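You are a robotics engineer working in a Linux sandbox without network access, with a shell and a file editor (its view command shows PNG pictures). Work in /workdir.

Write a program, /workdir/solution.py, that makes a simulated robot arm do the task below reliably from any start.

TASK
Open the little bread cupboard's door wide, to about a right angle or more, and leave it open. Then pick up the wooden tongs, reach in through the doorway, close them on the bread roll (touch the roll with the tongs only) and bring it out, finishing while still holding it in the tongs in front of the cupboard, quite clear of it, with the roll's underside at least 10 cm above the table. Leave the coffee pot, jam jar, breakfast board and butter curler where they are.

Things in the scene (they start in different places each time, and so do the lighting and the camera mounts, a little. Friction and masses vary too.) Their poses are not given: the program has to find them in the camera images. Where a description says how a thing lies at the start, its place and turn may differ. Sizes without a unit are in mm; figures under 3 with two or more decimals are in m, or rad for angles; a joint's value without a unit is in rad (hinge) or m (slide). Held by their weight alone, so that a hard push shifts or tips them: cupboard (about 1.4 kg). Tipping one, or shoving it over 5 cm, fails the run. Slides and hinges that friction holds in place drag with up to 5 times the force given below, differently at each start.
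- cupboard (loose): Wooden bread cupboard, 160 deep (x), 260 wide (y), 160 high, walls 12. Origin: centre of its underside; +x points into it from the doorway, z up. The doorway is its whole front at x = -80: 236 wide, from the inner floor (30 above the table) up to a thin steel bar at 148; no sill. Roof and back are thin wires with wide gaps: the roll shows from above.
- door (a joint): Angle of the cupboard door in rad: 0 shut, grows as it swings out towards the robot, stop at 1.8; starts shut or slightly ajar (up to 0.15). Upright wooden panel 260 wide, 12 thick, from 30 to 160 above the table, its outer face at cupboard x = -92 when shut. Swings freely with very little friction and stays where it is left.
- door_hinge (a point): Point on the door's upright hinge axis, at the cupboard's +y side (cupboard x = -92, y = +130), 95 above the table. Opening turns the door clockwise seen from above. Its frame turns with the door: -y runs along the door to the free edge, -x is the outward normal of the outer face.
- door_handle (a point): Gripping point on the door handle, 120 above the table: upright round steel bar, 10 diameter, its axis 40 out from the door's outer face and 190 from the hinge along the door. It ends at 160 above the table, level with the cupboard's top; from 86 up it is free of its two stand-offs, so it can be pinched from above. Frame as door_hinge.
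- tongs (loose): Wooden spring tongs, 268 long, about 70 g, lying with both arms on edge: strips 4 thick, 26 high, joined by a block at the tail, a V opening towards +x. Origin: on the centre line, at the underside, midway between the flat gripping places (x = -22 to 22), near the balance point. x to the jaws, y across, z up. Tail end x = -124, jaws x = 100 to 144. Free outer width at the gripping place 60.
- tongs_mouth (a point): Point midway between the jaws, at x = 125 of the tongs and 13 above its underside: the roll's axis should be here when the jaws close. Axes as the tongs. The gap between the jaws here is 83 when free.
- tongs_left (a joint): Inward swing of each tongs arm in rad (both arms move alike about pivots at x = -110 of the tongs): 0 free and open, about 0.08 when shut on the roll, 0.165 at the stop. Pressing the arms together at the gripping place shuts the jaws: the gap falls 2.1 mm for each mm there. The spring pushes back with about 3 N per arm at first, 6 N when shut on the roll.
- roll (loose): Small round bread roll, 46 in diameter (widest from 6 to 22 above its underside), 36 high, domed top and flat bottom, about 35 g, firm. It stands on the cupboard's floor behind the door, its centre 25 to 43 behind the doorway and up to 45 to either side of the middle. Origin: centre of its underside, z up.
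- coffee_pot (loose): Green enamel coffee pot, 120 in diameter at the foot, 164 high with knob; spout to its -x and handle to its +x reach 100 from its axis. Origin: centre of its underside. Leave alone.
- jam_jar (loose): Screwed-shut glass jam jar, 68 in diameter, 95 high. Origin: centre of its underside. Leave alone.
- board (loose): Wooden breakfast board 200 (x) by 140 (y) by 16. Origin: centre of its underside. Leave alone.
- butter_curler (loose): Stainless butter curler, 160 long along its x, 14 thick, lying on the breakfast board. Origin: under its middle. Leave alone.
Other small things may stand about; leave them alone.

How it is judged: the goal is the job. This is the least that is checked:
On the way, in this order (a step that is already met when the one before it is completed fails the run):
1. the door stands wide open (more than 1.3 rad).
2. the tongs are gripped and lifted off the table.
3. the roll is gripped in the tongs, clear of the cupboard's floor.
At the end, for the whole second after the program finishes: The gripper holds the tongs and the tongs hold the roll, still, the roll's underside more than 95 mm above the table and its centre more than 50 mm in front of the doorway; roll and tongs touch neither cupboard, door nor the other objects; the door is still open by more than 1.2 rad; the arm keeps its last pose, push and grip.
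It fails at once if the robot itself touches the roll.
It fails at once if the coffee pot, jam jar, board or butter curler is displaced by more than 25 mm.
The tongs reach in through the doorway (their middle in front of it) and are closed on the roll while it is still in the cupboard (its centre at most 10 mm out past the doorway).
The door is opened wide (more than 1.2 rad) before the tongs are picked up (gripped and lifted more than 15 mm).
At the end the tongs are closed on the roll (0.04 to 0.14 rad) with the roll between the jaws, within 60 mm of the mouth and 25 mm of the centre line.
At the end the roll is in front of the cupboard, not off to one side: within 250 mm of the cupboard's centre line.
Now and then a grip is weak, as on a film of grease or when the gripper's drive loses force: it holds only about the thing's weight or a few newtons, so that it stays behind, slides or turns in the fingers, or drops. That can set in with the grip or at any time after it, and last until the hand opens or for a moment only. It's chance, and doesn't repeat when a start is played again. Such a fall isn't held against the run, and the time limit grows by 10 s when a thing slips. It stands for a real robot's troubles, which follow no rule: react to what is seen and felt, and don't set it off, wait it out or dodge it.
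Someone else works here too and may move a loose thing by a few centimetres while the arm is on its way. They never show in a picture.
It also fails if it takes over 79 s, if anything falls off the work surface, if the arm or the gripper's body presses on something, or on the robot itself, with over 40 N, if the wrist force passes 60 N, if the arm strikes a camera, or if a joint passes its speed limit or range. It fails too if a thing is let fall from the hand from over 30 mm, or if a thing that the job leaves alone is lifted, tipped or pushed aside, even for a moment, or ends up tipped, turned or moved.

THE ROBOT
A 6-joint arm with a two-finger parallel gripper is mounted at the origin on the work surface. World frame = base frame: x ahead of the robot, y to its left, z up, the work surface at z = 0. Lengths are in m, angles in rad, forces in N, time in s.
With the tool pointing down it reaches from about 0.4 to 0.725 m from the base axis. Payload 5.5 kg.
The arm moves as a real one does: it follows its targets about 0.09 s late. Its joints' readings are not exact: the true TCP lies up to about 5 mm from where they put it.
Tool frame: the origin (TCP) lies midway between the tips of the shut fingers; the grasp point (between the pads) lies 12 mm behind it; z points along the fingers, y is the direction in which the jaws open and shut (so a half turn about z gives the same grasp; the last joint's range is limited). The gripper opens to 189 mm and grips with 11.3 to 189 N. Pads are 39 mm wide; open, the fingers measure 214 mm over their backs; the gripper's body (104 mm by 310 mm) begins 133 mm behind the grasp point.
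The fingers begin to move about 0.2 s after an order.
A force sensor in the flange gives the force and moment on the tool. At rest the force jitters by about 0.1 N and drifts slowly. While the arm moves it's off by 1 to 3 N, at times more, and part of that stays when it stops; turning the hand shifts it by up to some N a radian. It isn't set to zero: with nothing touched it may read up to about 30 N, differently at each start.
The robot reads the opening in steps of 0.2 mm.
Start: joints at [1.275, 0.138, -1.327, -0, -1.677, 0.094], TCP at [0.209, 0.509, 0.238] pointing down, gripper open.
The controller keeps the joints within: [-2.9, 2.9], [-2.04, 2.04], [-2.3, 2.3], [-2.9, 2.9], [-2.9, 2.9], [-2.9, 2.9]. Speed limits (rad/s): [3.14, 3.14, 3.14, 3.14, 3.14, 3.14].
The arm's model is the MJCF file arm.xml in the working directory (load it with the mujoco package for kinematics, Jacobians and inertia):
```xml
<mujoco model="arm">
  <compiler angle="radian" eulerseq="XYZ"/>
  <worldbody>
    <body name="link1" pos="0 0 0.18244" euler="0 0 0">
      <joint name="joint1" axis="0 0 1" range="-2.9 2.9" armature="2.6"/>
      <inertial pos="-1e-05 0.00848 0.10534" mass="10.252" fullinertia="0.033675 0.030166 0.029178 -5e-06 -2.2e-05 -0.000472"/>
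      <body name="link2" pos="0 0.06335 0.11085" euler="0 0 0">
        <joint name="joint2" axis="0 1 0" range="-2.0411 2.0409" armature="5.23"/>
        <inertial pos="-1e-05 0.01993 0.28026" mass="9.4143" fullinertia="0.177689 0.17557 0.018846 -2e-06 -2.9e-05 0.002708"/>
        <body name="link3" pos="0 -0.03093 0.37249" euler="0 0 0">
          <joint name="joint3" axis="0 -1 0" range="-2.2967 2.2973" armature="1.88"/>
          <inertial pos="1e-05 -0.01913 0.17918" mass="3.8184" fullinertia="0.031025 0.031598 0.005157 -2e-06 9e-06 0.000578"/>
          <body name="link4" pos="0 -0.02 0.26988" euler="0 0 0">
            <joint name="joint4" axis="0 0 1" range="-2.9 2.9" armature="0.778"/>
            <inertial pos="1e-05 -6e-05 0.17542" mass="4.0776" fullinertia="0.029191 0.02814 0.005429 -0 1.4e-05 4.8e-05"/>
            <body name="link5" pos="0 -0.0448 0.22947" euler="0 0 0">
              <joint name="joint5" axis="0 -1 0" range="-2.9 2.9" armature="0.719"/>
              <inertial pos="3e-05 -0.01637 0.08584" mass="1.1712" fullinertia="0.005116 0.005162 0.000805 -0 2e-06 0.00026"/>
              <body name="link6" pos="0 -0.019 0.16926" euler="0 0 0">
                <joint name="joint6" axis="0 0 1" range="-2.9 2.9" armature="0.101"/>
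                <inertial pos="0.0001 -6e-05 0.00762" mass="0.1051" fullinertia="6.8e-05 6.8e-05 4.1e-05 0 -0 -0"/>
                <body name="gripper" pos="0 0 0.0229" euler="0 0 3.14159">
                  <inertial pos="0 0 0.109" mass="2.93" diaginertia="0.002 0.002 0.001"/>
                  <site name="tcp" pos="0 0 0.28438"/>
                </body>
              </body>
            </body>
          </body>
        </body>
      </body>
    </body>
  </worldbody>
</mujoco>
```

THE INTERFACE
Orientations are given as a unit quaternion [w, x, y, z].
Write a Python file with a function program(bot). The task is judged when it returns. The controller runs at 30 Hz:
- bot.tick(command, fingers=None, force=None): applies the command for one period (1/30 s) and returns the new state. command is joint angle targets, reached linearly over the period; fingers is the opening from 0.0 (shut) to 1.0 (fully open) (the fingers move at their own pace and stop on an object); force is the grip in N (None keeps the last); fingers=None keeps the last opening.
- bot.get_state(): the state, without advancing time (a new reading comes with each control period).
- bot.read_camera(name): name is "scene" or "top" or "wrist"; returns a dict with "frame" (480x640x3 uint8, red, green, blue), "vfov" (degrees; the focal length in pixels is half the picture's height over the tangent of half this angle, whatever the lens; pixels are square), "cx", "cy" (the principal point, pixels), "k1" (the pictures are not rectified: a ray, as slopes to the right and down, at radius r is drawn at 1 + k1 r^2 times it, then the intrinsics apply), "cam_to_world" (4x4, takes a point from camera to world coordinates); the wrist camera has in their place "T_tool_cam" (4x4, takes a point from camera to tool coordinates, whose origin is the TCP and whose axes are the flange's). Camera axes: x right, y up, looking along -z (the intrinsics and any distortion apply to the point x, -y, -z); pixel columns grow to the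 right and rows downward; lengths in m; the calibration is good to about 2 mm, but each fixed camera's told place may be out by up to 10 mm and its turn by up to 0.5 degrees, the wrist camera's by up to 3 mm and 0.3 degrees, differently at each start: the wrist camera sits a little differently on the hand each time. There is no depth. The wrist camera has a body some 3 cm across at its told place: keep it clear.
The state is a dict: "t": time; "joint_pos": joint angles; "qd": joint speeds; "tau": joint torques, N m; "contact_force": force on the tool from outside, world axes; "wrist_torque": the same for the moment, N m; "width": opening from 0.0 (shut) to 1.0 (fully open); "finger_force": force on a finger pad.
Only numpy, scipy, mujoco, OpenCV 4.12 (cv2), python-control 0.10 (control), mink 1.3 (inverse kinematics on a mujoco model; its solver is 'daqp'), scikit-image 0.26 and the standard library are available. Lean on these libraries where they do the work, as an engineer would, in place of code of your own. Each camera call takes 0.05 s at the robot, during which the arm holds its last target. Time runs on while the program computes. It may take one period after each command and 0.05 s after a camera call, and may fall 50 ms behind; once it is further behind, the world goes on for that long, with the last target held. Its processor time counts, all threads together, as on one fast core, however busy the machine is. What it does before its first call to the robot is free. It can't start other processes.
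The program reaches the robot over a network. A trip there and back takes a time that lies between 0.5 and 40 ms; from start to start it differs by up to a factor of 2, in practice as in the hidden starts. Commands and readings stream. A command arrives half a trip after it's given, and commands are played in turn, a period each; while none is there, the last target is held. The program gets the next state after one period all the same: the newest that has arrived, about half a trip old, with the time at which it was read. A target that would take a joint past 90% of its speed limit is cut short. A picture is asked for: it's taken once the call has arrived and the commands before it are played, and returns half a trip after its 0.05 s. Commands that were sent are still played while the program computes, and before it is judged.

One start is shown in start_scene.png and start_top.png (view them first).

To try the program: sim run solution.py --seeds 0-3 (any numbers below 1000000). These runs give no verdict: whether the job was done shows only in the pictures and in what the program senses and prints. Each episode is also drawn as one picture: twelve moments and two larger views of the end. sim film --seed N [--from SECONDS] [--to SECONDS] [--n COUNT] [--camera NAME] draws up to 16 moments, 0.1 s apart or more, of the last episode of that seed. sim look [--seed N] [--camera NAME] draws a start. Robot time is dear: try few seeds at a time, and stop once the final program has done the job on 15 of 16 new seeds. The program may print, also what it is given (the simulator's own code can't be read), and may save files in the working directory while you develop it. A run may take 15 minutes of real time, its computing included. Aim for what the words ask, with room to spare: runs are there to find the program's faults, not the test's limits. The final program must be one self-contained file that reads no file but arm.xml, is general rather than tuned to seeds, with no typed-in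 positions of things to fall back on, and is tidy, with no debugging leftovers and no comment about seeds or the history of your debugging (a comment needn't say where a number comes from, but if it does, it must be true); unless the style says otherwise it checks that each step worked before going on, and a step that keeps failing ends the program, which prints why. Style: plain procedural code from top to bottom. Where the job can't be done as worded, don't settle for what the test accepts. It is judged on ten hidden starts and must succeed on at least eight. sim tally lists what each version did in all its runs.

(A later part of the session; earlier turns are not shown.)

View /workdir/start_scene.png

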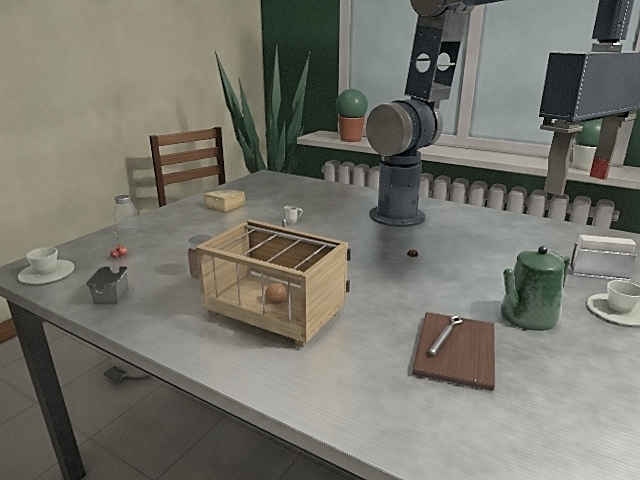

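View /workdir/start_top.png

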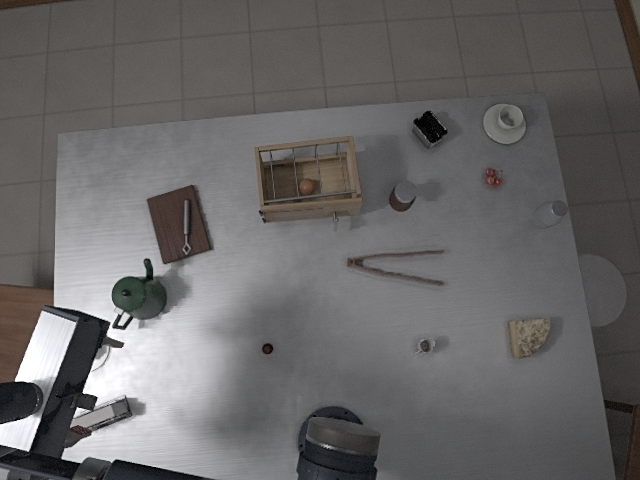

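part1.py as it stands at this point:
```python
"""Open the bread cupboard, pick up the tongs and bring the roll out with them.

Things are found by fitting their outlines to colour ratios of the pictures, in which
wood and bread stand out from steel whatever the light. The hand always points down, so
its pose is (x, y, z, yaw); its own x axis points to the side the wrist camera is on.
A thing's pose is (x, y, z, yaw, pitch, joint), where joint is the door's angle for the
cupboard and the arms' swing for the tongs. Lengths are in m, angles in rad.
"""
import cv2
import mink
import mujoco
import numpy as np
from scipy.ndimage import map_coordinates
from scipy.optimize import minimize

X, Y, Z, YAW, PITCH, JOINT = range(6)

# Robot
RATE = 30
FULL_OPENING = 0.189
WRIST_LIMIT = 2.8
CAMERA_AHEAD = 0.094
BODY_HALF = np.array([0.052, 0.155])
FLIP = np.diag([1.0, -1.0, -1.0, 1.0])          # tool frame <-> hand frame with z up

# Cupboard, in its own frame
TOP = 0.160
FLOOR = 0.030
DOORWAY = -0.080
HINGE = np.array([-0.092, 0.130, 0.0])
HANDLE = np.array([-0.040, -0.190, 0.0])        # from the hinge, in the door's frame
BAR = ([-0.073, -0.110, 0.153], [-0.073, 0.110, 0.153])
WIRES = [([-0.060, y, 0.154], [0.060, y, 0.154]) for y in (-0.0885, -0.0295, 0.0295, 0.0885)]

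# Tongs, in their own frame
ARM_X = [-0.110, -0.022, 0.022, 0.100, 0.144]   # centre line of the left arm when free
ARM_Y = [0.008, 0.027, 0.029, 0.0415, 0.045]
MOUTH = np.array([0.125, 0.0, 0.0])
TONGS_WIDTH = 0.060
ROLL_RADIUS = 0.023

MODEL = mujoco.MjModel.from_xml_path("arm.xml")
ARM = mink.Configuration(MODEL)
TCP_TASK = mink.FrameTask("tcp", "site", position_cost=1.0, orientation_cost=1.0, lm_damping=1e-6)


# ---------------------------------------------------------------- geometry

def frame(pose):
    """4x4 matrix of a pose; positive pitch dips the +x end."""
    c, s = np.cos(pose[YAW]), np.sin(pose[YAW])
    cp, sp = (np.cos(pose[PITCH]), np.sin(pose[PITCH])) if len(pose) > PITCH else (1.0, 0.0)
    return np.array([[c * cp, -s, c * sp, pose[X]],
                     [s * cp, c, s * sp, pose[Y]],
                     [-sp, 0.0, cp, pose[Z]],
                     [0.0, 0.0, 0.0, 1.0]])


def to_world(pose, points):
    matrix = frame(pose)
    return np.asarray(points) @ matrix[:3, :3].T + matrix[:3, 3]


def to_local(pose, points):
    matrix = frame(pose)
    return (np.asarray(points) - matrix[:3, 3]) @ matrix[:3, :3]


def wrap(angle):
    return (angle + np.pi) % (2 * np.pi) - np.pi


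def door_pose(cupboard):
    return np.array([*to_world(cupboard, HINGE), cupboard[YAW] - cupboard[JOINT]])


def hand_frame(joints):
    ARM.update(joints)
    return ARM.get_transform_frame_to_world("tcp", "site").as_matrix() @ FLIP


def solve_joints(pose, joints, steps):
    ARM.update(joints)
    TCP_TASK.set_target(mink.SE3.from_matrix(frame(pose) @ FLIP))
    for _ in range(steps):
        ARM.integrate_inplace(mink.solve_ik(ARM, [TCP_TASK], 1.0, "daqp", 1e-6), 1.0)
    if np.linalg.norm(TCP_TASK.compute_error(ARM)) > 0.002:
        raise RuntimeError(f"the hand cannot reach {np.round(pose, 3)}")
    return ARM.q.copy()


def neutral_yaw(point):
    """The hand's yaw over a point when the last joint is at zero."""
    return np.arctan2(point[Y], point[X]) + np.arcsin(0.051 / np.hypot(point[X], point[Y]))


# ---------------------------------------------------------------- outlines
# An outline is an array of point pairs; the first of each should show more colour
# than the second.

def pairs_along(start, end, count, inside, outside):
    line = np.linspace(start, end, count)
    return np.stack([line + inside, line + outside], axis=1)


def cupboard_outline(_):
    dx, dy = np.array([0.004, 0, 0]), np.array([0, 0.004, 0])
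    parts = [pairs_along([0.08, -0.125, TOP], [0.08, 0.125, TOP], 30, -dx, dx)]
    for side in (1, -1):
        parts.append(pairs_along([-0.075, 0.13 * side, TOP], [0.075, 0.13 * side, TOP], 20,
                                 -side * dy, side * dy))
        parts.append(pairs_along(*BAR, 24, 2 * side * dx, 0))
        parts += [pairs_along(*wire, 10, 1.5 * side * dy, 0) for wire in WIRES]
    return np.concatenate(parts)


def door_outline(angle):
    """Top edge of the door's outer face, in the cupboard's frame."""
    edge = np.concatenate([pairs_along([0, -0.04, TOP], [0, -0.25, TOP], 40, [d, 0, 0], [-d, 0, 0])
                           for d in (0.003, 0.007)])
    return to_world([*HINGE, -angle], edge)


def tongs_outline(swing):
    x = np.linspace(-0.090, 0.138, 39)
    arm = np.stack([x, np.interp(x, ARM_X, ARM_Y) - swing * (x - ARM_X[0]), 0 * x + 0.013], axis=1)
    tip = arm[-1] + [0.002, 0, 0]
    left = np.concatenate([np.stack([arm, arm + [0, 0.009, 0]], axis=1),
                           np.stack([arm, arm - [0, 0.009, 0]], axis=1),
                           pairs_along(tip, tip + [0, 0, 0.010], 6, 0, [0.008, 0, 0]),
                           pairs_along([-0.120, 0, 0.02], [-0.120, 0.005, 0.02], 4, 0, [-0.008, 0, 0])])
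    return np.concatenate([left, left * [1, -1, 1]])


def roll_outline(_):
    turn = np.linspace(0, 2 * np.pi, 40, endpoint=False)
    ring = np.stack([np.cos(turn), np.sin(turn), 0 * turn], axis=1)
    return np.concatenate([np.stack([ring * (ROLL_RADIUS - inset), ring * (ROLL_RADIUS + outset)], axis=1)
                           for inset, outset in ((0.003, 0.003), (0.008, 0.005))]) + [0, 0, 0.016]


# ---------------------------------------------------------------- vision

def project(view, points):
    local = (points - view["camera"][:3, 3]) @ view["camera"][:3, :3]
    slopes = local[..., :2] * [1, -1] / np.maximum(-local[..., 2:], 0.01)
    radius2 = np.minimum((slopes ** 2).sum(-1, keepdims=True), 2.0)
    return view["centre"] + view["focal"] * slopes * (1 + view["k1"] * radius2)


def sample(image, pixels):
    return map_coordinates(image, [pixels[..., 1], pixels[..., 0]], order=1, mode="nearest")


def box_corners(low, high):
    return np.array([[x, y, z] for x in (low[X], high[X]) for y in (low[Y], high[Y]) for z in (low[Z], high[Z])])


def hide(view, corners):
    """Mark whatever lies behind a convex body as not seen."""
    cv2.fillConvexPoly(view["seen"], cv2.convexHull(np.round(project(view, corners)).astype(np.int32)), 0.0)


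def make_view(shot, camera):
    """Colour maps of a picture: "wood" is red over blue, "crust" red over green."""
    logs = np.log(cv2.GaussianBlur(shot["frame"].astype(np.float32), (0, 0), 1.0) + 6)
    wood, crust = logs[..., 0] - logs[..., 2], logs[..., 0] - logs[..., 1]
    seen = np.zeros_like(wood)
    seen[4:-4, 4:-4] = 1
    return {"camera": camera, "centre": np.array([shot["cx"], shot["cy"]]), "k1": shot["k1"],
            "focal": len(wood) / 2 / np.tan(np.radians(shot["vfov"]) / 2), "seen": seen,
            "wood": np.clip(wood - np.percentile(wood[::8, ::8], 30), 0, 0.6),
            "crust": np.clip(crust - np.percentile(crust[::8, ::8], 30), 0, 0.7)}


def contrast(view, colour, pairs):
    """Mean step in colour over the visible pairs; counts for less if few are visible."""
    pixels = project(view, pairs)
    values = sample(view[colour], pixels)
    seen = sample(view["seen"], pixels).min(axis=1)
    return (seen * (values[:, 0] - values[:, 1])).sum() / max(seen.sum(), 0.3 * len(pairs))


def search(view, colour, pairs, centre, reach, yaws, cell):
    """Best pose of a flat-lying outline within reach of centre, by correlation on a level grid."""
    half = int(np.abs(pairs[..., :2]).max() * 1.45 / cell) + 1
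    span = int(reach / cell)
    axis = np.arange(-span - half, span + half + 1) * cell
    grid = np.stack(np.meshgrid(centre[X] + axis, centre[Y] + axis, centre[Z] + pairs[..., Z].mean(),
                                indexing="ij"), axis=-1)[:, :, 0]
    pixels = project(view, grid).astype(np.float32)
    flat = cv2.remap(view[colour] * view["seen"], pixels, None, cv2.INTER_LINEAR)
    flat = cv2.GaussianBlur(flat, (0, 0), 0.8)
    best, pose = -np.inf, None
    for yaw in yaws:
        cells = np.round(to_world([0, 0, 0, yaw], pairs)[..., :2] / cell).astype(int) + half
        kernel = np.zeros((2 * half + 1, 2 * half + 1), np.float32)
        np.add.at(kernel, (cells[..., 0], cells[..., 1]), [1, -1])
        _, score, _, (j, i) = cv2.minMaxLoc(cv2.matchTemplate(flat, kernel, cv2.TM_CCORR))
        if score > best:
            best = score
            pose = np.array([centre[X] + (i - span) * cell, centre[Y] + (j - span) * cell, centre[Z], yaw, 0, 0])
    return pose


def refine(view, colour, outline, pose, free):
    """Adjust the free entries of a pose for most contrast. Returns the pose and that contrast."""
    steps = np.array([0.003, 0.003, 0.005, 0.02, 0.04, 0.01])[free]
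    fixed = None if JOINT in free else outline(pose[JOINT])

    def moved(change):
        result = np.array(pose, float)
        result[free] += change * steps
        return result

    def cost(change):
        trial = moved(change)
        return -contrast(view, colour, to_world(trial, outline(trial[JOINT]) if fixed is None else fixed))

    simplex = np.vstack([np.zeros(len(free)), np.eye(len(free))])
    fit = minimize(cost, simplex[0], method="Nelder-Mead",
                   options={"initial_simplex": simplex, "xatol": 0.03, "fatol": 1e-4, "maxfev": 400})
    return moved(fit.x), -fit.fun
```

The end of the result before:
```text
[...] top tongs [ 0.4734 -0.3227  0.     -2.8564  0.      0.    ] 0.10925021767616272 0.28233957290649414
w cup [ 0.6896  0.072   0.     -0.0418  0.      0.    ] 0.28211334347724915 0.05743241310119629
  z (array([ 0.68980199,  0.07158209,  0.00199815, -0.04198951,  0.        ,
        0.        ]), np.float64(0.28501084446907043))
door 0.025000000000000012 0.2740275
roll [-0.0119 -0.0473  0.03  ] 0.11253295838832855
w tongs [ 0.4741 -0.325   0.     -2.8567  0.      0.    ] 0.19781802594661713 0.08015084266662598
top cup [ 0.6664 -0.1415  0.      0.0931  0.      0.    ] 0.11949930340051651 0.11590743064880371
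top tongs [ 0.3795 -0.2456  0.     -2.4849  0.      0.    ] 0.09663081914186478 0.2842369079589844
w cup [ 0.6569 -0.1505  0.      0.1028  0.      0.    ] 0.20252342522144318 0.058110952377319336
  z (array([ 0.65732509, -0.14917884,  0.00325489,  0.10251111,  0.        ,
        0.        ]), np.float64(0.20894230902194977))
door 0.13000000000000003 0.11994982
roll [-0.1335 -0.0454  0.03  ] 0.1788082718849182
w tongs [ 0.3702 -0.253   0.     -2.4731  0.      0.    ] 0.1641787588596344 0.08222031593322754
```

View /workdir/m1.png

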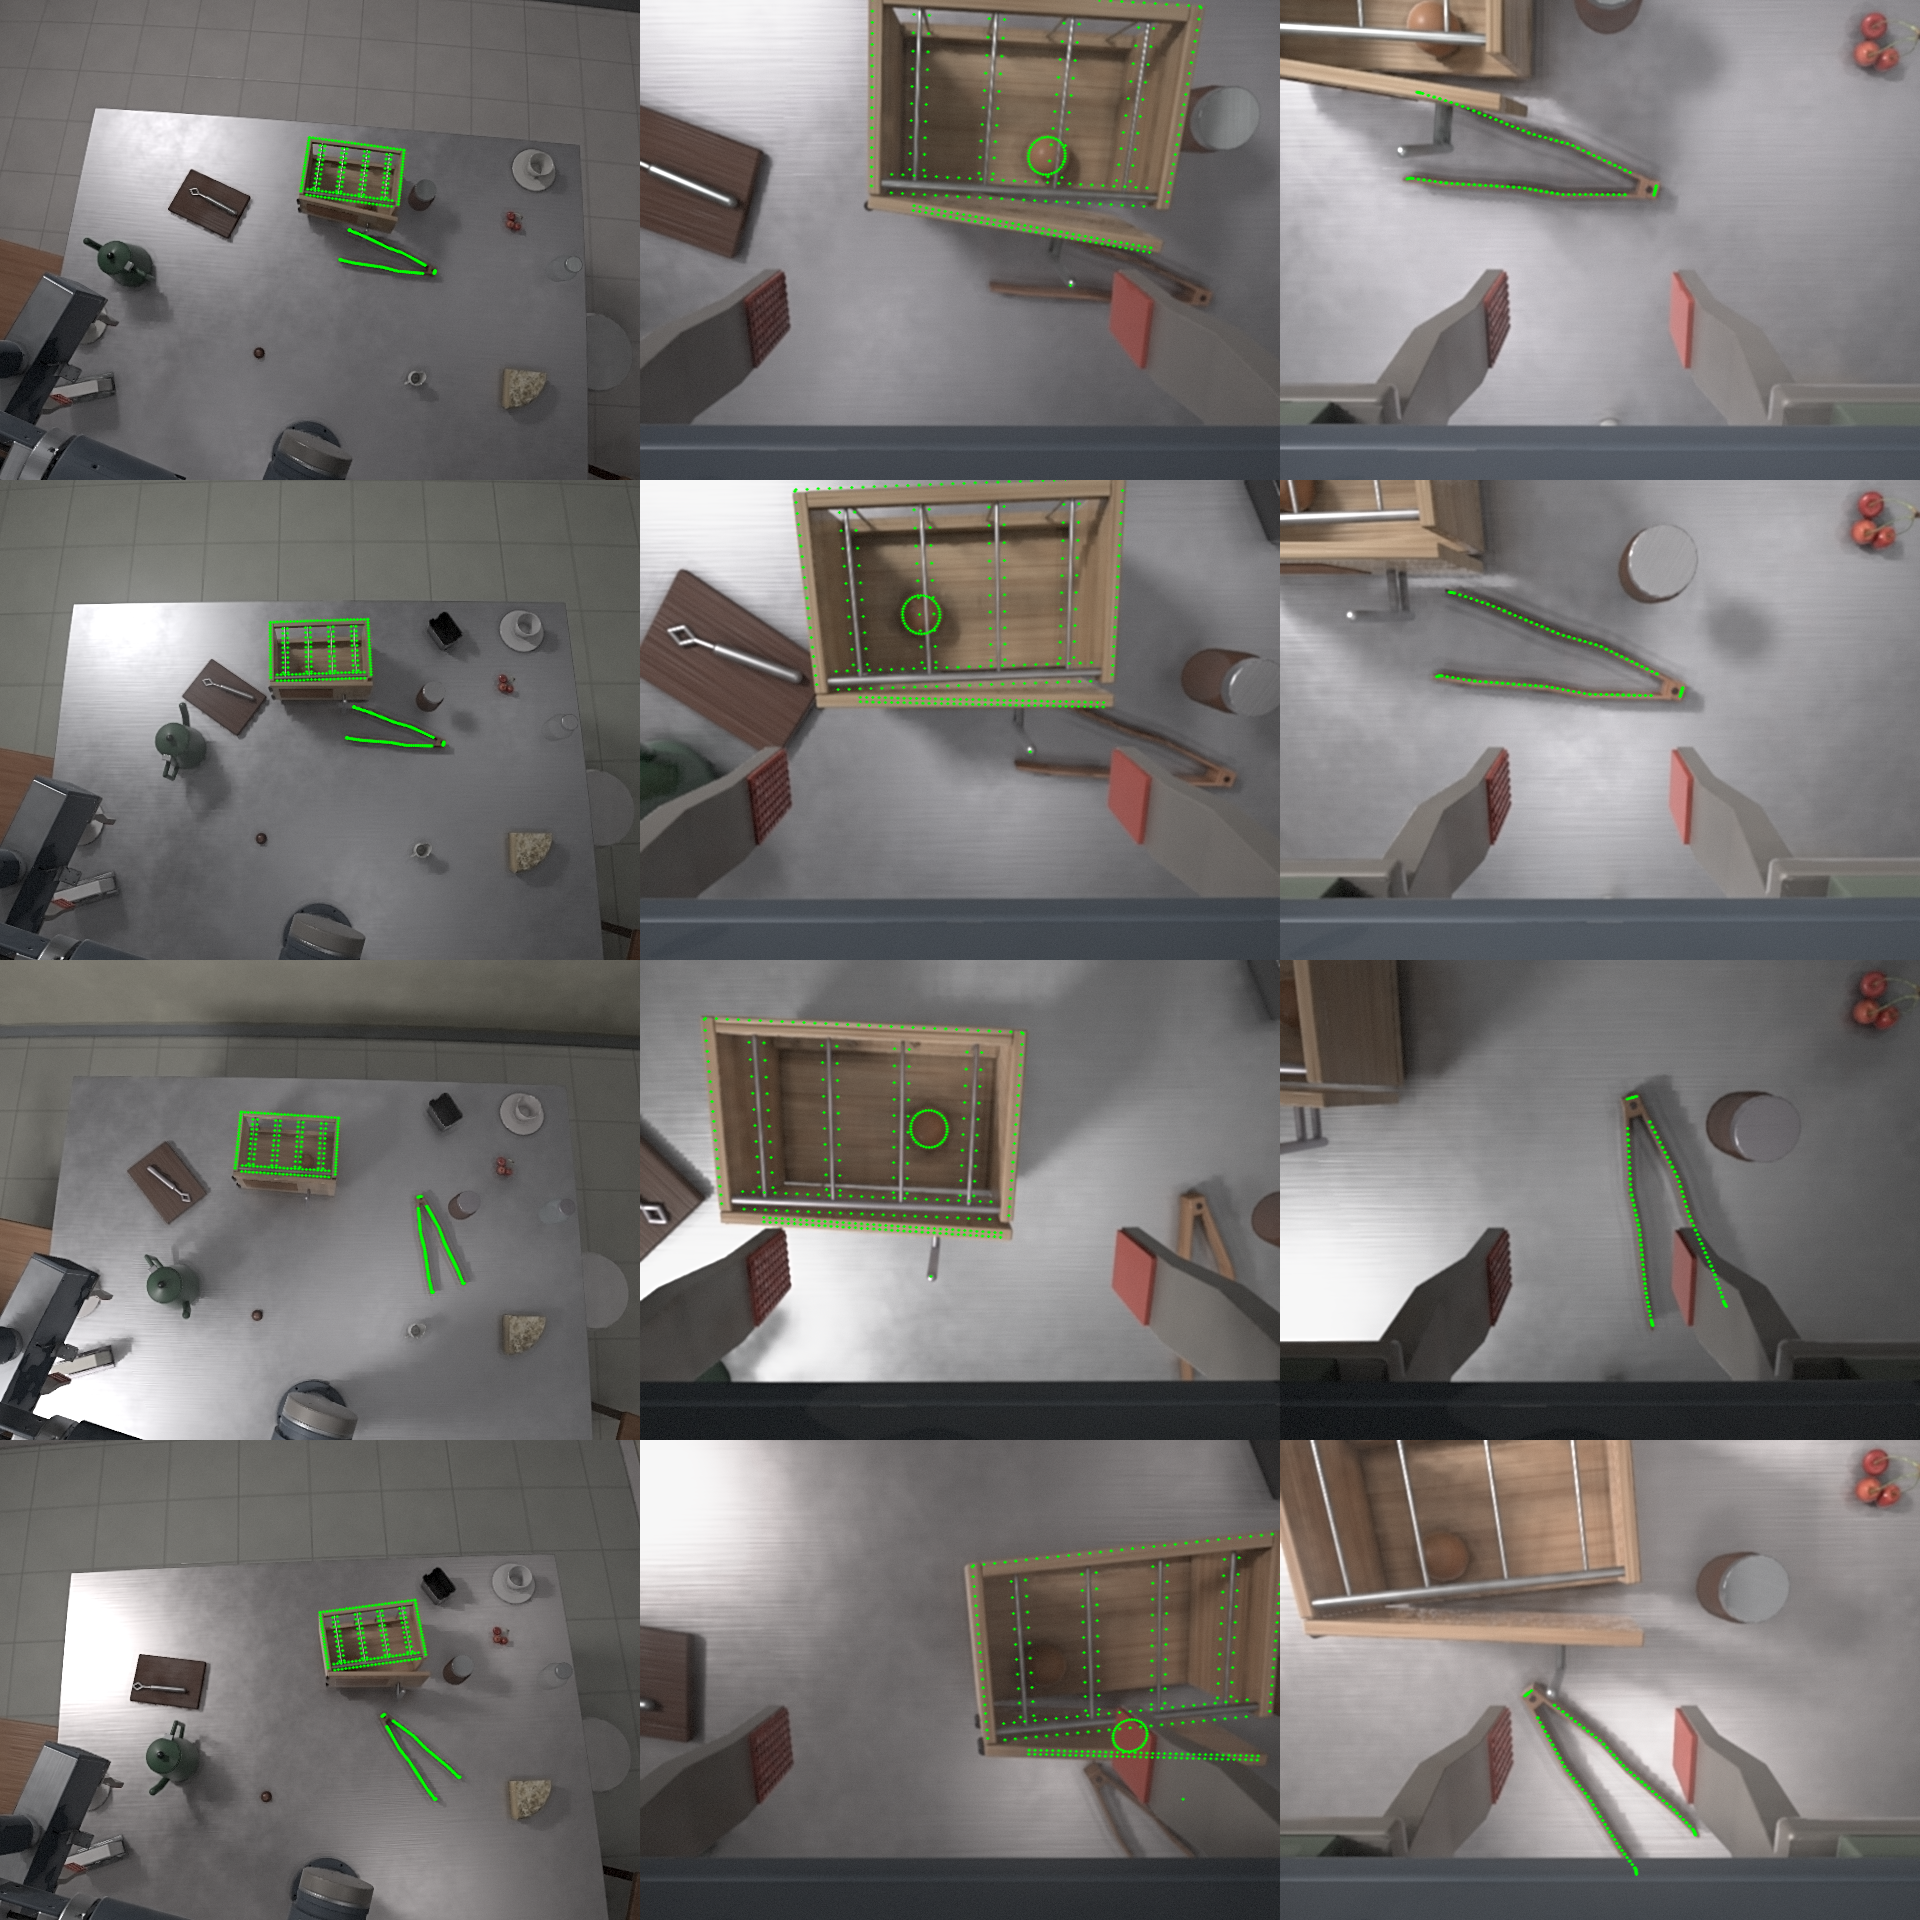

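```bash
cd /workdir; cat > t3.py <<'E'
import pickle
exec(open('part1.py').read())
a=pickle.load(open('data/a1.pk','rb'))[0]
rows=[]
for s in range(131):
    a['frame']=cv2.imread(f'pics/look_{s+1 if s<12 else s+3}.png')[...,::-1]
    v=make_view(a,a['cam_to_world'])
    c=search(v,'wood',cupboard_outline(0),[.65,0,0],.35,np.arange(-.7,.71,.05),.004);c,s1=refine(v,'wood',cupboard_outline,c,[X,Y,YAW])
    g=search(v,'wood',tongs_outline(0),[.5,0,0],.5,np.arange(-np.pi,np.pi,.06),.004);g,s2=refine(v,'wood',tongs_outline,g,[X,Y,YAW])
    rim=np.concatenate([np.linspace([-.08,-.13,0],[-.08,.13,0],50),np.linspace([-.08,-.13,0],[.08,-.13,0],50)])
    cl=(np.abs(to_local(g,to_world(c,rim))[:,:2])-BODY_HALF).max(1).min()
    rows.append([s,c[0],c[1],c[3],s1,g[0],g[1],wrap(g[3]-neutral_yaw(g)),s2,cl,np.hypot(*g[:2]),*to_local(c,g[:3])[:2]])
R=np.array(rows);np.set_printoptions(precision=3,suppress=True,linewidth=150)
print('s cx cy cyaw s1 gx gy q6 s2 clear r lx ly');print(np.percentile(R,[0,3,50,97,100],axis=0))
for k in (9,8,4): print(R[np.argsort(R[:,k])[:8]])
print(R[np.argsort(-abs(R[:,7]))[:12]])
E
python t3.py
```

```text
s cx cy cyaw s1 gx gy q6 s2 clear r lx ly
[[  0.      0.617  -0.165  -0.248   0.064   0.366  -0.449  -3.059   0.058  -0.05    0.442  -0.377  -0.504]
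 [  3.9     0.637  -0.144  -0.225   0.074   0.378  -0.416  -2.43    0.065  -0.01    0.46   -0.35   -0.451]
 [ 65.      0.711  -0.006  -0.      0.101   0.492  -0.29    0.007   0.1     0.128   0.575  -0.217  -0.293]
 [126.1     0.767   0.102   0.192   0.121   0.584  -0.145   2.867   0.159   0.245   0.68   -0.068  -0.045]
 [130.      0.783   0.156   0.218   0.125   0.859   0.228   3.101   0.189   0.309   0.861   0.108   0.245]]
[[  8.      0.722   0.019   0.186   0.114   0.656  -0.009   1.776   0.065  -0.05    0.656  -0.069  -0.015]
 [123.      0.754  -0.06   -0.087   0.1     0.575  -0.227  -0.984   0.101  -0.04    0.619  -0.163  -0.182]
 [ 76.      0.768   0.037   0.073   0.102   0.821   0.043   1.681   0.081  -0.024   0.822   0.053   0.002]
 [ 16.      0.72   -0.09   -0.14    0.108   0.516  -0.205   1.553   0.161  -0.023   0.556  -0.186  -0.142]
 [117.      0.646   0.015  -0.025   0.121   0.509  -0.223  -0.727   0.084  -0.009   0.556  -0.131  -0.242]
 [ 32.      0.673  -0.056  -0.045   0.101   0.551  -0.287  -2.559   0.11    0.003   0.621  -0.112  -0.236]
 [ 22.      0.635   0.007   0.009   0.101   0.506  -0.285  -0.221   0.081   0.005   0.581  -0.131  -0.291]
 [129.      0.686  -0.143   0.1     0.096   0.478  -0.267   3.101   0.111   0.011   0.547  -0.22   -0.102]]
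[[ 71.      0.725  -0.056   0.061   0.088   0.571  -0.285  -1.236   0.058   0.046   0.639  -0.168  -0.219]
 [ 13.      0.75   -0.065  -0.078   0.107   0.859  -0.056  -1.774   0.059   0.025   0.861   0.108   0.018]
 [ 20.      0.683   0.015   0.015   0.115   0.493  -0.29    1.762   0.063   0.145   0.572  -0.195  -0.302]
 [ 54.      0.692   0.092   0.032   0.097   0.545  -0.223  -0.224   0.065   0.039   0.589  -0.157  -0.311]
 [  8.      0.722   0.019   0.186   0.114   0.656  -0.009   1.776   0.065  -0.05    0.656  -0.069  -0.015]
 [ 17.      0.761   0.011  -0.068   0.087   0.415  -0.359   1.837   0.073   0.268   0.549  -0.32   -0.393]
 [100.      0.711   0.009  -0.129   0.092   0.467  -0.275   1.543   0.073   0.162   0.542  -0.206  -0.313]
 [108.      0.739  -0.03   -0.104   0.099   0.629   0.228  -0.702   0.073   0.023   0.669  -0.136   0.245]]
[[ 58.      0.702   0.007  -0.245   0.064   0.507  -0.261   1.778   0.079   0.111   0.571  -0.123  -0.307]
 [ 34.      0.638   0.054   0.092   0.067   0.412  -0.314   1.036   0.094   0.196   0.518  -0.259  -0.346]
 [122.      0.735   0.001  -0.082   0.068   0.538  -0.283  -2.287   0.076   0.114   0.608  -0.173  -0.299]
 [ 41.      0.769  -0.016   0.118   0.072   0.579  -0.231  -3.059   0.092   0.027   0.624  -0.214  -0.191]
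 [ 97.      0.762   0.004   0.184   0.074   0.501  -0.197   0.71    0.098   0.159   0.538  -0.293  -0.149]
 [121.      0.707  -0.018   0.061   0.074   0.395  -0.408  -0.252   0.08    0.188   0.568  -0.336  -0.37 ]
 [ 85.      0.689  -0.051   0.054   0.075   0.452  -0.259  -1.997   0.107   0.121   0.521  -0.248  -0.195]
 [116.      0.704  -0.057   0.191   0.076   0.456  -0.269   1.992   0.078   0.035   0.53   -0.284  -0.161]]
[[129.      0.686  -0.143   0.1     0.096   0.478  -0.267   3.101   0.111   0.011   0.547  -0.22   -0.102]
 [ 82.      0.783   0.068   0.153   0.11    0.488  -0.358   3.097   0.095   0.214   0.605  -0.357  -0.376]
 [ 41.      0.769  -0.016   0.118   0.072   0.579  -0.231  -3.059   0.092   0.027   0.624  -0.214  -0.191]
 [ 89.      0.731  -0.004  -0.196   0.11    0.474  -0.275   3.012   0.107   0.061   0.548  -0.2    -0.315]
 [130.      0.657  -0.148  -0.041   0.09    0.373  -0.394   2.932   0.098   0.076   0.543  -0.273  -0.258]
 [ 92.      0.64    0.013   0.026   0.102   0.5    -0.3     2.859   0.076   0.022   0.583  -0.149  -0.309]
 [ 74.      0.742  -0.023   0.056   0.111   0.504  -0.155  -2.779   0.089   0.112   0.527  -0.246  -0.119]
 [ 96.      0.722  -0.04   -0.017   0.082   0.453  -0.323  -2.712   0.089   0.112   0.556  -0.265  -0.288]
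 [ 32.      0.673  -0.056  -0.045   0.101   0.551  -0.287  -2.559   0.11    0.003   0.621  -0.112  -0.236]
 [ 68.      0.68    0.016  -0.035   0.093   0.451  -0.345  -2.416   0.098   0.129   0.568  -0.217  -0.369]
 [  6.      0.685   0.076  -0.063   0.088   0.465  -0.312  -2.38    0.109   0.143   0.56   -0.195  -0.401]
 [ 35.      0.649   0.044   0.152   0.087   0.469  -0.426  -2.352   0.1     0.155   0.634  -0.249  -0.437]]
```

```bash
cd /workdir; cat > part2.py <<'E'

def wrist_view(rig):
    """A wrist picture with the hand itself masked. "in_hand" is the same in the hand's frame."""
    shot = rig["bot"].read_camera("wrist")
    rig["state"] = rig["bot"].get_state()
    mount = FLIP @ shot["T_tool_cam"]
    mount[:3, 3] += rig["mount_error"]
    in_hand = make_view(shot, mount)
    half = opening(rig) / 2
    for side in ([1, 1, 1], [1, -1, 1]):
        hide(in_hand, side * box_corners([-0.022, half - 0.003, -0.003], [0.022, half + 0.015, 0.050]))
        hide(in_hand, side * box_corners([-0.022, half, 0.050], [0.022, half + 0.028, 0.131]))
        hide(in_hand, side * box_corners([-0.025, half, 0.131], [0.025, half + 0.064, 0.145]))
    hide(in_hand, box_corners([-0.025, -0.155, 0.145], [0.023, 0.155, 0.150]))
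    return dict(in_hand, camera=hand_frame(rig["state"]["joint_pos"]) @ mount, in_hand=in_hand)


def top_view(rig):
    shot = rig["bot"].read_camera("top")
    return make_view(shot, shot["cam_to_world"])


def calibrate_wrist_camera(rig):
    """Correct the camera's place on the hand by where the red pads show."""
    view = wrist_view(rig)["in_hand"]
    view["seen"][:] = 1
    y = opening(rig) / 2 + 0.0015
    dx, dz = np.array([0.002, 0, 0]), np.array([0, 0, 0.004])
    pad = np.concatenate([pairs_along([0.0195, y, 0.006], [0.0195, y, 0.038], 10, -dx, dx),
                          pairs_along([-0.0195, y, 0.006], [-0.0195, y, 0.038], 10, dx, -dx),
                          pairs_along([-0.015, y, 0], [0.015, y, 0], 10, dz, -dz),
                          pairs_along([-0.015, y, 0.044], [0.015, y, 0.044], 10, -dz, dz)])
    pose, score = refine(view, "crust", lambda _: np.concatenate([pad, pad * [1, -1, 1]]), np.zeros(6), [X, Y])
    if score > 0.1 and np.linalg.norm(pose) < 0.007:
        rig["mount_error"] = -pose[:3]


def find_cupboard(view, near, reach, turn):
    pose = search(view, "wood", cupboard_outline(0), near, reach, near[YAW] + np.arange(-turn, turn, 0.035), 0.004)
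    pose, score = refine(view, "wood", cupboard_outline, pose, [X, Y, YAW])
    return pose if score > 0.04 else None


def find_door_angle(view, cupboard):
    angles = np.arange(0, 1.85, 0.005)
    scores = [contrast(view, "wood", to_world(cupboard, door_outline(angle))) for angle in angles]
    return angles[np.argmax(scores)] if max(scores) > 0.06 else None


def thin_strips(view, height):
    """The view with only the wood that is narrower than 3 cm at that height."""
    size = int(0.03 * view["focal"] / (view["camera"][Z, 3] - height)) | 1
    return dict(view, seen=view["seen"].copy(),
                wood=cv2.morphologyEx(view["wood"], cv2.MORPH_TOPHAT, np.ones((size, size), np.uint8)))


def find_tongs(view, cupboard, near, reach, turn):
    """Tongs lying on the table, or leaning with their jaws on the cupboard's floor."""
    view = thin_strips(view, 0.013)
    hide(view, to_world(cupboard, box_corners([DOORWAY, -0.13, FLOOR], [0.08, 0.13, TOP])))
    hide(view, to_world(door_pose(cupboard), box_corners([0, -0.26, FLOOR], [0.012, 0, TOP])))
    pose = search(view, "wood", tongs_outline(0), [near[X], near[Y], 0], reach,
                  near[YAW] + np.arange(-turn, turn, 0.05), 0.004)
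    pose, score = refine(view, "wood", tongs_outline, pose, [X, Y, YAW])
    tail, mouth = to_local(cupboard, to_world(pose, [-MOUTH, MOUTH]))
    if mouth[X] > DOORWAY and abs(mouth[Y]) < 0.118:
        slope = FLOOR / (2 * MOUTH[X] * (DOORWAY - tail[X]) / (mouth[X] - tail[X]))
        pose[Z], pose[PITCH] = slope * MOUTH[X], -slope
        pose, score = refine(view, "wood", tongs_outline, pose, [X, Y, YAW])
    print('  tongs', pose.round(4), round(score, 3))  # DEV
    return pose if score > 0.045 else None


def find_roll(view, cupboard, near, reach):
    """The roll, standing on the level of near."""
    view = dict(view, seen=view["seen"].copy(),
                crust=cv2.morphologyEx(view["crust"], cv2.MORPH_CLOSE, np.ones((11, 11), np.uint8)))
    hide(view, to_world(cupboard, box_corners(np.subtract(BAR[0], 0.005), np.add(BAR[1], 0.005))))
    pose = search(view, "crust", roll_outline(0), near, reach, [0], 0.003)
    pose, score = refine(view, "crust", roll_outline, pose, [X, Y])
    print('  roll', to_local(cupboard, pose[:3]).round(4), round(score, 3))  # DEV
    return pose[:3] if score > 0.045 else None


# ---------------------------------------------------------------- motion

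def opening(rig):
    return rig["state"]["width"] * FULL_OPENING


def wait(rig, seconds):
    for _ in range(round(seconds * RATE)):
        rig["state"] = rig["bot"].tick(rig["joints"])


def settle(rig):
    for _ in range(RATE // 2):
        wait(rig, 1 / RATE)
        if np.linalg.norm(hand_frame(rig["state"]["joint_pos"])[:3, 3] - rig["pose"][:3]) < 0.001:
            break


def order_fingers(rig, width, force=20):
    rig["state"] = rig["bot"].tick(rig["joints"], width / FULL_OPENING, force)


def set_fingers(rig, width, force=20):
    """Order an opening and wait until the fingers have come to rest."""
    order_fingers(rig, width, force)
    wait(rig, 0.3)
    for _ in range(20):
        before = opening(rig)
        wait(rig, 0.1)
        if abs(opening(rig) - before) < 0.0003:
            break


def follow(rig, path, seconds, max_force=25):
    """Run path(0..1) with a smooth start and stop. On meeting something, give way and return False."""
    rest = rig["state"]["contact_force"].copy()
    trail = [(rig["pose"], rig["joints"])]
    count = int(np.ceil(seconds * RATE))
    for u in np.minimum(np.arange(1, count + 4) / count, 1):
        rig["pose"] = path(u ** 3 * (10 - 15 * u + 6 * u * u))
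        rig["joints"] = solve_joints(rig["pose"], rig["joints"], 3)
        trail.append((rig["pose"], rig["joints"]))
        wait(rig, 1 / RATE)
        if np.linalg.norm(rig["state"]["contact_force"] - rest) > max_force:
            print('  bump', rig["pose"].round(3), (rig["state"]["contact_force"] - rest).round(1))  # DEV
            for rig["pose"], rig["joints"] in trail[::-2][:4]:
                wait(rig, 1 / RATE)
            return False
    return True


def try_move(rig, target, speed=0.45, max_force=25):
    """Move in a straight line at this peak speed; False if something is in the way."""
    start = rig["pose"]
    change = np.asarray(target, float) - start
    distance = np.linalg.norm(change[:3])
    turn = np.abs(solve_joints(target, rig["joints"], 12) - rig["joints"]).max() if abs(change[YAW]) < 2 \
        else abs(change[YAW]) + abs(neutral_yaw(target) - neutral_yaw(start))
    seconds = max(0.3, 1.9 * distance / speed, 2 * np.sqrt(distance), 1.9 * turn / 2.0)
    return follow(rig, lambda s: start + s * change, seconds, max_force)


def move(rig, target, speed=0.45):
    if not try_move(rig, target, speed):
        raise RuntimeError("the hand ran into something")


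def at_height(pose, z):
    return np.array([pose[X], pose[Y], z, pose[YAW]])


def hand_at(point, z, yaw):
    """Hand pose over a point, with the yaw taken as the last joint can best reach it."""
    return np.array([point[X], point[Y], z, neutral_yaw(point) + wrap(yaw - neutral_yaw(point))])


def travel(rig, target):
    """Take the empty hand to a target over the top of everything."""
    if rig["pose"][Z] < SAFE_HEIGHT - 0.005:
        move(rig, at_height(rig["pose"], SAFE_HEIGHT))
    move(rig, at_height(target, max(target[Z], SAFE_HEIGHT)))
    if target[Z] < SAFE_HEIGHT:
        move(rig, target)
    settle(rig)


# ---------------------------------------------------------------- the door

def survey(rig):
    """Look down on the cupboard, update its pose and door angle, and return the view."""
    for _ in range(3):
        cupboard = rig["cupboard"]
        if rig["pose"][Z] < SAFE_HEIGHT - 0.005:
            move(rig, at_height(rig["pose"], SAFE_HEIGHT))
        order_fingers(rig, FULL_OPENING)
        travel(rig, hand_at(to_world(cupboard, [-CAMERA_AHEAD - 0.005, 0, 0]), 0.29, cupboard[YAW]))
        view = wrist_view(rig)
        found = find_cupboard(view, cupboard, 0.07, 0.3)
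        angle = None if found is None else find_door_angle(view, found)
        print('  survey', round(rig["state"]["t"], 1), found, angle)  # DEV
        if angle is not None:
            rig["cupboard"] = np.append(found[:JOINT], angle)
            if np.linalg.norm(found[:2] - cupboard[:2]) < 0.03:
                return view
    raise RuntimeError("the wrist camera cannot make out the cupboard and its door")


def handle_grip(cupboard, angle, z):
    """Hand pose on the handle, the pads parallel to the door."""
    door = door_pose(np.append(cupboard[:JOINT], angle))
    return hand_at(to_world(door, HANDLE), z, door[YAW] + np.pi / 2)


def pull_door(rig):
    """One try at swinging the door open by its handle."""
    cupboard = rig["cupboard"]
    start = cupboard[JOINT]
    order_fingers(rig, 0.034)
    travel(rig, handle_grip(cupboard, start, SAFE_HEIGHT))
    again = find_cupboard(wrist_view(rig), cupboard, 0.05, 0.15)
    print('  again', again)  # DEV
    if again is not None and np.linalg.norm(again[:2] - cupboard[:2]) > 0.007:
        print("the cupboard has been moved")
        return
    if not try_move(rig, handle_grip(cupboard, start, 0.125), speed=0.12, max_force=8):
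        print("the fingers met something on the way to the handle")
        return
    set_fingers(rig, 0, force=12)
    print('  handle', opening(rig), rig["state"]["finger_force"], rig["state"]["contact_force"].round(1))  # DEV
    if 0.006 < opening(rig) < 0.015:
        # With a little play the bar can slide along the pads, so that an inexact arc
        # does not drag the loose cupboard along.
        set_fingers(rig, opening(rig) + 0.002)
        follow(rig, lambda s: handle_grip(cupboard, start + s * (DOOR_GOAL - start), 0.125),
               1.0 + 1.2 * abs(DOOR_GOAL - start), max_force=12)
        wait(rig, 0.2)
    else:
        print("the fingers missed the handle")
    set_fingers(rig, 0.030)


def open_door(rig):
    """Open the door unless it is seen to stand wide open. Returns the last view of the cupboard."""
    view = survey(rig)
    for _ in range(4):
        if rig["cupboard"][JOINT] > DOOR_WIDE:
            break
        pull_door(rig)
        view = survey(rig)
    if rig["cupboard"][JOINT] <= DOOR_WIDE:
        raise RuntimeError("the door will not open wide")
    return view


# ---------------------------------------------------------------- the tongs

def hand_fits(rig, hand):
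    """Whether the arm can take this low pose with the gripper's body clear of cupboard and door."""
    cupboard = rig["cupboard"]
    walls = np.linspace([[DOORWAY, -0.13, 0]] * 2, [[DOORWAY, 0.13, 0], [0.08, -0.13, 0]], 30).reshape(-1, 3)
    door = np.linspace([0.012, 0, 0], [0.012, -0.26, 0], 30)
    rim = to_local(hand, np.vstack([to_world(cupboard, walls), to_world(door_pose(cupboard), door)]))
    clear = (np.abs(rim[:, :2]) - BODY_HALF).max(axis=1).min() > 0.010 or hand[Z] + BODY_ABOVE > TOP + 0.010
    return clear and abs(hand[YAW] - neutral_yaw(hand)) < WRIST_LIMIT and 0.345 < np.hypot(hand[X], hand[Y]) < 0.76


def tongs_grip(tongs, along, turn):
    """Hand pose that grips the tongs this far along them, turned by 0 or half a turn."""
    point = to_world(tongs, [along, 0, GRIP_HEIGHT])
    return hand_at(point, point[Z], tongs[YAW] + turn)


def choose_grip(rig, tongs):
    """The grip at the gripping places if there is room for it, else the nearest one that fits."""
    for along in (0, -0.03, 0.03, -0.05, 0.05, -0.07, 0.07, -0.09, 0.09):
        for turn in (0, np.pi):
            if hand_fits(rig, tongs_grip(tongs, along, turn)):
                return along, turn
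    raise RuntimeError("the tongs lie where the hand cannot get at them")


def spot_tongs(rig):
    """Find the tongs anywhere on the table with the top camera, the arm swung out of its way."""
    travel(rig, at_height(rig["home"], 0.25))
    tongs = find_tongs(top_view(rig), rig["cupboard"], [0.45, 0, 0, 0], 0.55, np.pi)
    if tongs is None:
        raise RuntimeError("the tongs are nowhere to be seen")
    return tongs


def straddle_tongs(rig, tongs):
    """Bring the open fingers down round the tongs, following them if they are moved.

    Returns their pose and the grip reached, which is None if it was not reached.
    """
    for height in (SAFE_HEIGHT, 0.06, 0.06, 0.06, 0.06):
        grip = choose_grip(rig, tongs)
        hand = tongs_grip(tongs, *grip)
        width = 2 * np.interp(grip[0] + 0.02, ARM_X, ARM_Y) + 0.022
        order_fingers(rig, width)
        if height == SAFE_HEIGHT or abs(hand[YAW] - rig["pose"][YAW]) > 0.3:
            travel(rig, at_height(hand, height))
        else:
            move(rig, at_height(hand, rig["pose"][Z]))
            move(rig, at_height(hand, height))
            settle(rig)
        seen = find_tongs(wrist_view(rig), rig["cupboard"], tongs, *((0.12, np.pi) if height == SAFE_HEIGHT else (0.06, 0.5)))
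        if seen is None:
            return None, None
        steady = np.linalg.norm(seen[:2] - tongs[:2]) < 0.006 and abs(wrap(seen[YAW] - tongs[YAW])) < 0.05
        tongs = seen
        if height == SAFE_HEIGHT or not steady:
            continue
        hand = tongs_grip(tongs, *grip)
        move(rig, at_height(hand, hand[Z] + 0.03))
        if try_move(rig, hand, speed=0.06, max_force=8):
            settle(rig)
            return tongs, grip
        print("the fingers met something on the way to the tongs")
        move(rig, at_height(hand, 0.06))
    return tongs, None


def front_place(rig, z):
    """A point before the doorway where the tongs can be turned or laid down."""
    return to_world(rig["cupboard"], [STAND_OFF, -0.06, z])


def carry_to_front(rig, target, height):
    """Take the tongs to above a target, backing away from the cupboard before turning them."""
    move(rig, at_height(rig["pose"], height), speed=0.25)
    ahead = to_local(rig["cupboard"], rig["pose"][:3])
    if ahead[X] > STAND_OFF + 0.01:
        move(rig, [*to_world(rig["cupboard"], [STAND_OFF, ahead[Y], height]), rig["pose"][YAW]], speed=0.3)
    move(rig, at_height(target, height), speed=0.3)


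def put_down(rig, z):
    """Lower the tongs until they lie on the table, and let go."""
    if rig["pose"][Z] > z + 0.04:
        try_move(rig, at_height(rig["pose"], z + 0.03), speed=0.12, max_force=14)
    try_move(rig, at_height(rig["pose"], z), speed=0.06, max_force=14)
    set_fingers(rig, max(opening(rig), TONGS_WIDTH) + 0.022)


def shift_tongs(rig, tongs, grip):
    """Carry awkwardly lying tongs to the front in a makeshift grip. Returns where they now lie."""
    print("laying the tongs down where they can be gripped properly")
    places = [np.array([*front_place(rig, 0), rig["cupboard"][YAW] + turn, 0, 0])
              for turn in sorted(np.arange(-2.0, 2.01, 0.1), key=abs)]
    places = [p for p in places if hand_fits(rig, tongs_grip(p, *grip)) and hand_fits(rig, tongs_grip(p, 0, 0))]
    if not places:
        raise RuntimeError("there is no room to lay the tongs down")
    set_fingers(rig, 0, force=25)
    target = tongs_grip(places[0], *grip)
    carry_to_front(rig, target, ENTRY_HEIGHT if tongs[PITCH] else SAFE_HEIGHT)
    put_down(rig, target[Z])
    return places[0]


def tongs_in_hand(rig, view, expected, free):
    """Pose of the tongs in the hand's frame, or None if they do not show about where expected."""
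    pose, score = refine(thin_strips(view["in_hand"], 0), "wood", tongs_outline, expected, free)
    print('  in hand', round(rig["state"]["t"], 1), pose.round(4), 'mouth', to_world(pose, MOUTH).round(4), round(score, 3), round(opening(rig), 4), round(rig["state"]["finger_force"], 1))  # DEV
    return pose if score > 0.045 else None


def still_held(rig, view):
    """Whether the tongs still sit in the fingers as they were gripped."""
    pose = tongs_in_hand(rig, view, rig["held"], [X, Y, Z, YAW, PITCH])
    return pose is not None and np.linalg.norm(to_world(pose, MOUTH) - to_world(rig["held"], MOUTH)) < 0.010


def pick_up_tongs(rig, tongs):
    """Grip the tongs at their gripping places and lift them a little."""
    for _ in range(6):
        tongs, grip = straddle_tongs(rig, spot_tongs(rig) if tongs is None else tongs)
        if grip is None:
            continue
        if grip != (0, 0) or tongs[PITCH]:
            tongs = shift_tongs(rig, tongs, grip)
            continue
        set_fingers(rig, CARRY_WIDTH)
        nominal = [0, 0, -GRIP_HEIGHT, 0, 0, (TONGS_WIDTH - opening(rig)) / (-2 * ARM_X[0])]
        rig["held"] = tongs_in_hand(rig, wrist_view(rig), nominal, [X, Y, YAW, JOINT])
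        if rig["held"] is not None and abs(rig["held"][X]) < 0.008:
            move(rig, at_height(rig["pose"], 0.03), speed=0.1)
            settle(rig)
            if still_held(rig, wrist_view(rig)):
                return
        print("the tongs do not sit right in the fingers")
        put_down(rig, GRIP_HEIGHT)
    raise RuntimeError("the tongs cannot be picked up")


# ---------------------------------------------------------------- the roll

def mouth_at(rig, point, yaw):
    """Hand pose that brings the tongs' underside at their mouth to a point."""
    offset = to_world([0, 0, 0, yaw], to_world(rig["held"], MOUTH))
    return np.array([*(point - offset), yaw])


def fetch_roll(rig, roll):
    cupboard = rig["cupboard"]
    # Coming in aslant keeps the hand away from the door when the roll is on that side.
    slant = np.clip((to_local(cupboard, roll)[Y] - 0.015) / MOUTH[X], 0, 0.35)
    yaw = cupboard[YAW] + slant
    above = mouth_at(rig, [roll[X], roll[Y], ENTRY_HEIGHT], yaw)
    back = to_local(cupboard, above[:3])[X] - STAND_OFF
    entry = np.array([*to_world(above, [-back, 0, 0]), yaw])
    carry_to_front(rig, np.array([*front_place(rig, 0), yaw]), CARRY_HEIGHT)
    move(rig, entry, speed=0.25)
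    settle(rig)
    if not still_held(rig, wrist_view(rig)):
        return "the tongs slipped"
    move(rig, above, speed=0.2)
    for _ in range(4):
        settle(rig)
        view = wrist_view(rig)
        still_held(rig, view)
        seen = find_roll(view, cupboard, roll, 0.05)
        shift = np.linalg.norm(seen - roll)
        roll = seen
        move(rig, mouth_at(rig, [roll[X], roll[Y], ENTRY_HEIGHT], yaw), speed=0.15)
        if shift < 0.005:
            break
    move(rig, mouth_at(rig, roll + [0, 0, 0.004], yaw), speed=0.1)
    settle(rig)
    view = wrist_view(rig)
    find_roll(view, cupboard, roll, 0.03)
    still_held(rig, view)
    set_fingers(rig, 0, force=25)
    view = wrist_view(rig)
    still_held(rig, view)
    move(rig, at_height(rig["pose"], rig["pose"][Z] + 0.015), speed=0.1)
    settle(rig)
    still_held(rig, wrist_view(rig))
    y = to_local(cupboard, roll)[Y]
    move(rig, mouth_at(rig, to_world(cupboard, [DOORWAY - 0.05, y - 0.09 * slant, 0.06]), yaw), speed=0.15)
    settle(rig)
    still_held(rig, wrist_view(rig))
    move(rig, mouth_at(rig, to_world(cupboard, [DOORWAY - 0.095, -0.01, 0.13]), cupboard[YAW]), speed=0.15)
    settle(rig)
    still_held(rig, wrist_view(rig))


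def program(bot):
    state = bot.get_state()
    hand = hand_frame(state["joint_pos"])
    home = np.array([*hand[:3, 3], np.arctan2(hand[Y, X], hand[X, X])])
    rig = {"bot": bot, "state": state, "joints": state["joint_pos"].copy(), "pose": home, "home": home,
           "mount_error": np.zeros(3)}
    try:
        calibrate_wrist_camera(rig)
        print('  mount', rig["mount_error"].round(4))  # DEV
        top = top_view(rig)
        rig["cupboard"] = find_cupboard(top, [0.65, 0, 0, 0], 0.35, 0.7)
        if rig["cupboard"] is None:
            raise RuntimeError("the cupboard is nowhere to be seen")
        tongs = find_tongs(top, rig["cupboard"], [0.45, 0, 0, 0], 0.55, np.pi)
        view = open_door(rig)
        roll = find_roll(view, rig["cupboard"], to_world(rig["cupboard"], [-0.02, 0, FLOOR]), 0.09)
        pick_up_tongs(rig, tongs)
        print(fetch_roll(rig, roll))
    except RuntimeError as reason:
        print(f"giving up: {reason}")
E
python - <<'E'
s=open('/workdir/part1.py').read()
s=s.replace('''BODY_HALF = np.array([0.052, 0.155])
''','''BODY_HALF = np.array([0.052, 0.155])
BODY_ABOVE = 0.145                              # the gripper's body above the fingertips
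''').replace('''MODEL = mujoco''','''# The plan
DOOR_GOAL = 1.66
DOOR_WIDE = 1.50
SAFE_HEIGHT = 0.195                             # above everything on the table
CARRY_HEIGHT = 0.130                            # above the jam jar
ENTRY_HEIGHT = 0.090                            # above the roll and below the doorway's bar
STAND_OFF = -0.250                              # hand's cupboard x with the tongs clear of it
GRIP_HEIGHT = 0.007                             # fingertips above the tongs' underside
CARRY_WIDTH = 0.052                             # holds the tongs, their jaws still 66 mm apart

MODEL = mujoco''')
open('/workdir/solution.py','w').write(s+open('/workdir/part2.py').read())
E
cat > hook.py <<'E'

_program = program
def program(bot):
    import pickle, os, traceback, types
    np.set_printoptions(precision=4, suppress=True, linewidth=170)
    shots, states = [], []
    def rc(n):
        c = bot.read_camera(n); shots.append(dict(c, name=n, state=bot.get_state())); return c
    def tick(q, f=None, force=None):
        s = bot.tick(q, f, force); states.append(dict(s, cmd=q, f=f)); return s
    try: _program(types.SimpleNamespace(read_camera=rc, tick=tick, get_state=bot.get_state))
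    except Exception: print(traceback.format_exc())
    n = len(os.listdir('data')); print('log', n)
    pickle.dump((shots, states), open(f'data/r{n}.pk', 'wb'))
E
cat > dev.sh <<'E'
cat solution.py $2 hook.py > dev.py; sim run dev.py --seeds $1
E
cat > shots.py <<'E'
import pickle,sys,cv2,numpy as np
S,_=pickle.load(open(f'data/r{sys.argv[1]}.pk','rb'));S=S[int(sys.argv[2]):][:int(sys.argv[3]) if len(sys.argv)>3 else 16]
I=[cv2.putText(s['frame'][...,::-1].copy(),f"{i+int(sys.argv[2])} t={s['state']['t']:.1f}",(5,470),0,.8,(0,255,255),2) for i,s in enumerate(S)]
I+=[0*I[0]]*(-len(I)%4);cv2.imwrite('m1.png',cv2.resize(np.vstack([np.hstack(I[i:i+4]) for i in range(0,len(I),4)]),None,fx=.75,fy=.75,interpolation=cv2.INTER_AREA))
E
bash dev.sh 0
```

```text
seed 0: ran (32.16 s, 0.59 s of it while the program computed)
  peaks (forces smoothed over 0.04 s; joint_speed as a share of its limit): {'wrist_N': 4.61, 'joint_speed': 0.62}
  printed:
      mount [ 0.0009  0.0009 -0.    ]
      tongs [ 0.4553 -0.3299  0.     -0.4565  0.      0.    ] 0.122
      survey 3.4 [ 0.7077 -0.0582  0.     -0.1729  0.      0.    ] 0.1
      again [ 0.71   -0.0579  0.     -0.1672  0.      0.    ]
      handle 0.009682541366143403 12.00000375509262 [ 2.3  6.4 -9.9]
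      survey 13.4 [ 0.707  -0.0581  0.     -0.1734  0.      0.    ] 1.6300000000000001
      roll [-0.0347 -0.0258  0.03  ] 0.076
      tongs [ 0.4475 -0.3326  0.     -0.4396  0.      0.    ] 0.301
      tongs [ 0.4469 -0.3328  0.     -0.4387  0.      0.    ] 0.37
      in hand 19.1 [ 0.0019 -0.0014 -0.007  -0.0007  0.      0.0308] mouth [ 0.1269 -0.0015 -0.007 ] 0.405 0.0521 4.3
      in hand 20.0 [ 0.0024 -0.0011 -0.0058 -0.0026  0.008   0.0308] mouth [ 0.1274 -0.0014 -0.0068] 0.417 0.0521 4.1
      in hand 23.8 [ 0.0002 -0.0014 -0.0067 -0.0028  0.0185  0.0308] mouth [ 0.1252 -0.0017 -0.0091] 0.392 0.0521 4.1
      in hand 24.9 [ 0.0063 -0.0014 -0.0024 -0.0028 -0.0146  0.0308] mouth [ 0.1313 -0.0017 -0.0006] 0.274 0.0521 4.1
      roll [-0.0348 -0.0263  0.03  ] 0.091
      roll [-0.0474 -0.0077  0.03  ] 0.074
      in hand 26.6 [ 0.0012 -0.0012 -0.0065 -0.0038  0.0077  0.0308] mouth [ 0.1262 -0.0017 -0.0074] 0.26 0.0521 4.1
      in hand 27.1 [ 0.0051  0.0037 -0.0014  0.0633 -0.179   0.0308] mouth [0.1279 0.0115 0.0209] 0.146 0.0424 25.0
      in hand 27.9 [ 0.0033  0.0033 -0.0057  0.0623 -0.156   0.0308] mouth [0.1266 0.011  0.0137] 0.152 0.0424 25.0
      in hand 29.4 [ 0.002   0.0031 -0.0088  0.0594 -0.134   0.0308] mouth [0.1257 0.0105 0.0079] 0.219 0.0424 25.0
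      in hand 30.8 [ 0.0013  0.0032 -0.0107  0.0573 -0.1262  0.0308] mouth [0.1251 0.0103 0.005 ] 0.223 0.0424 25.0
    None
    log 4
seed 0 drawn, picture: /workdir/pics/film_6_0.png
1 run
```

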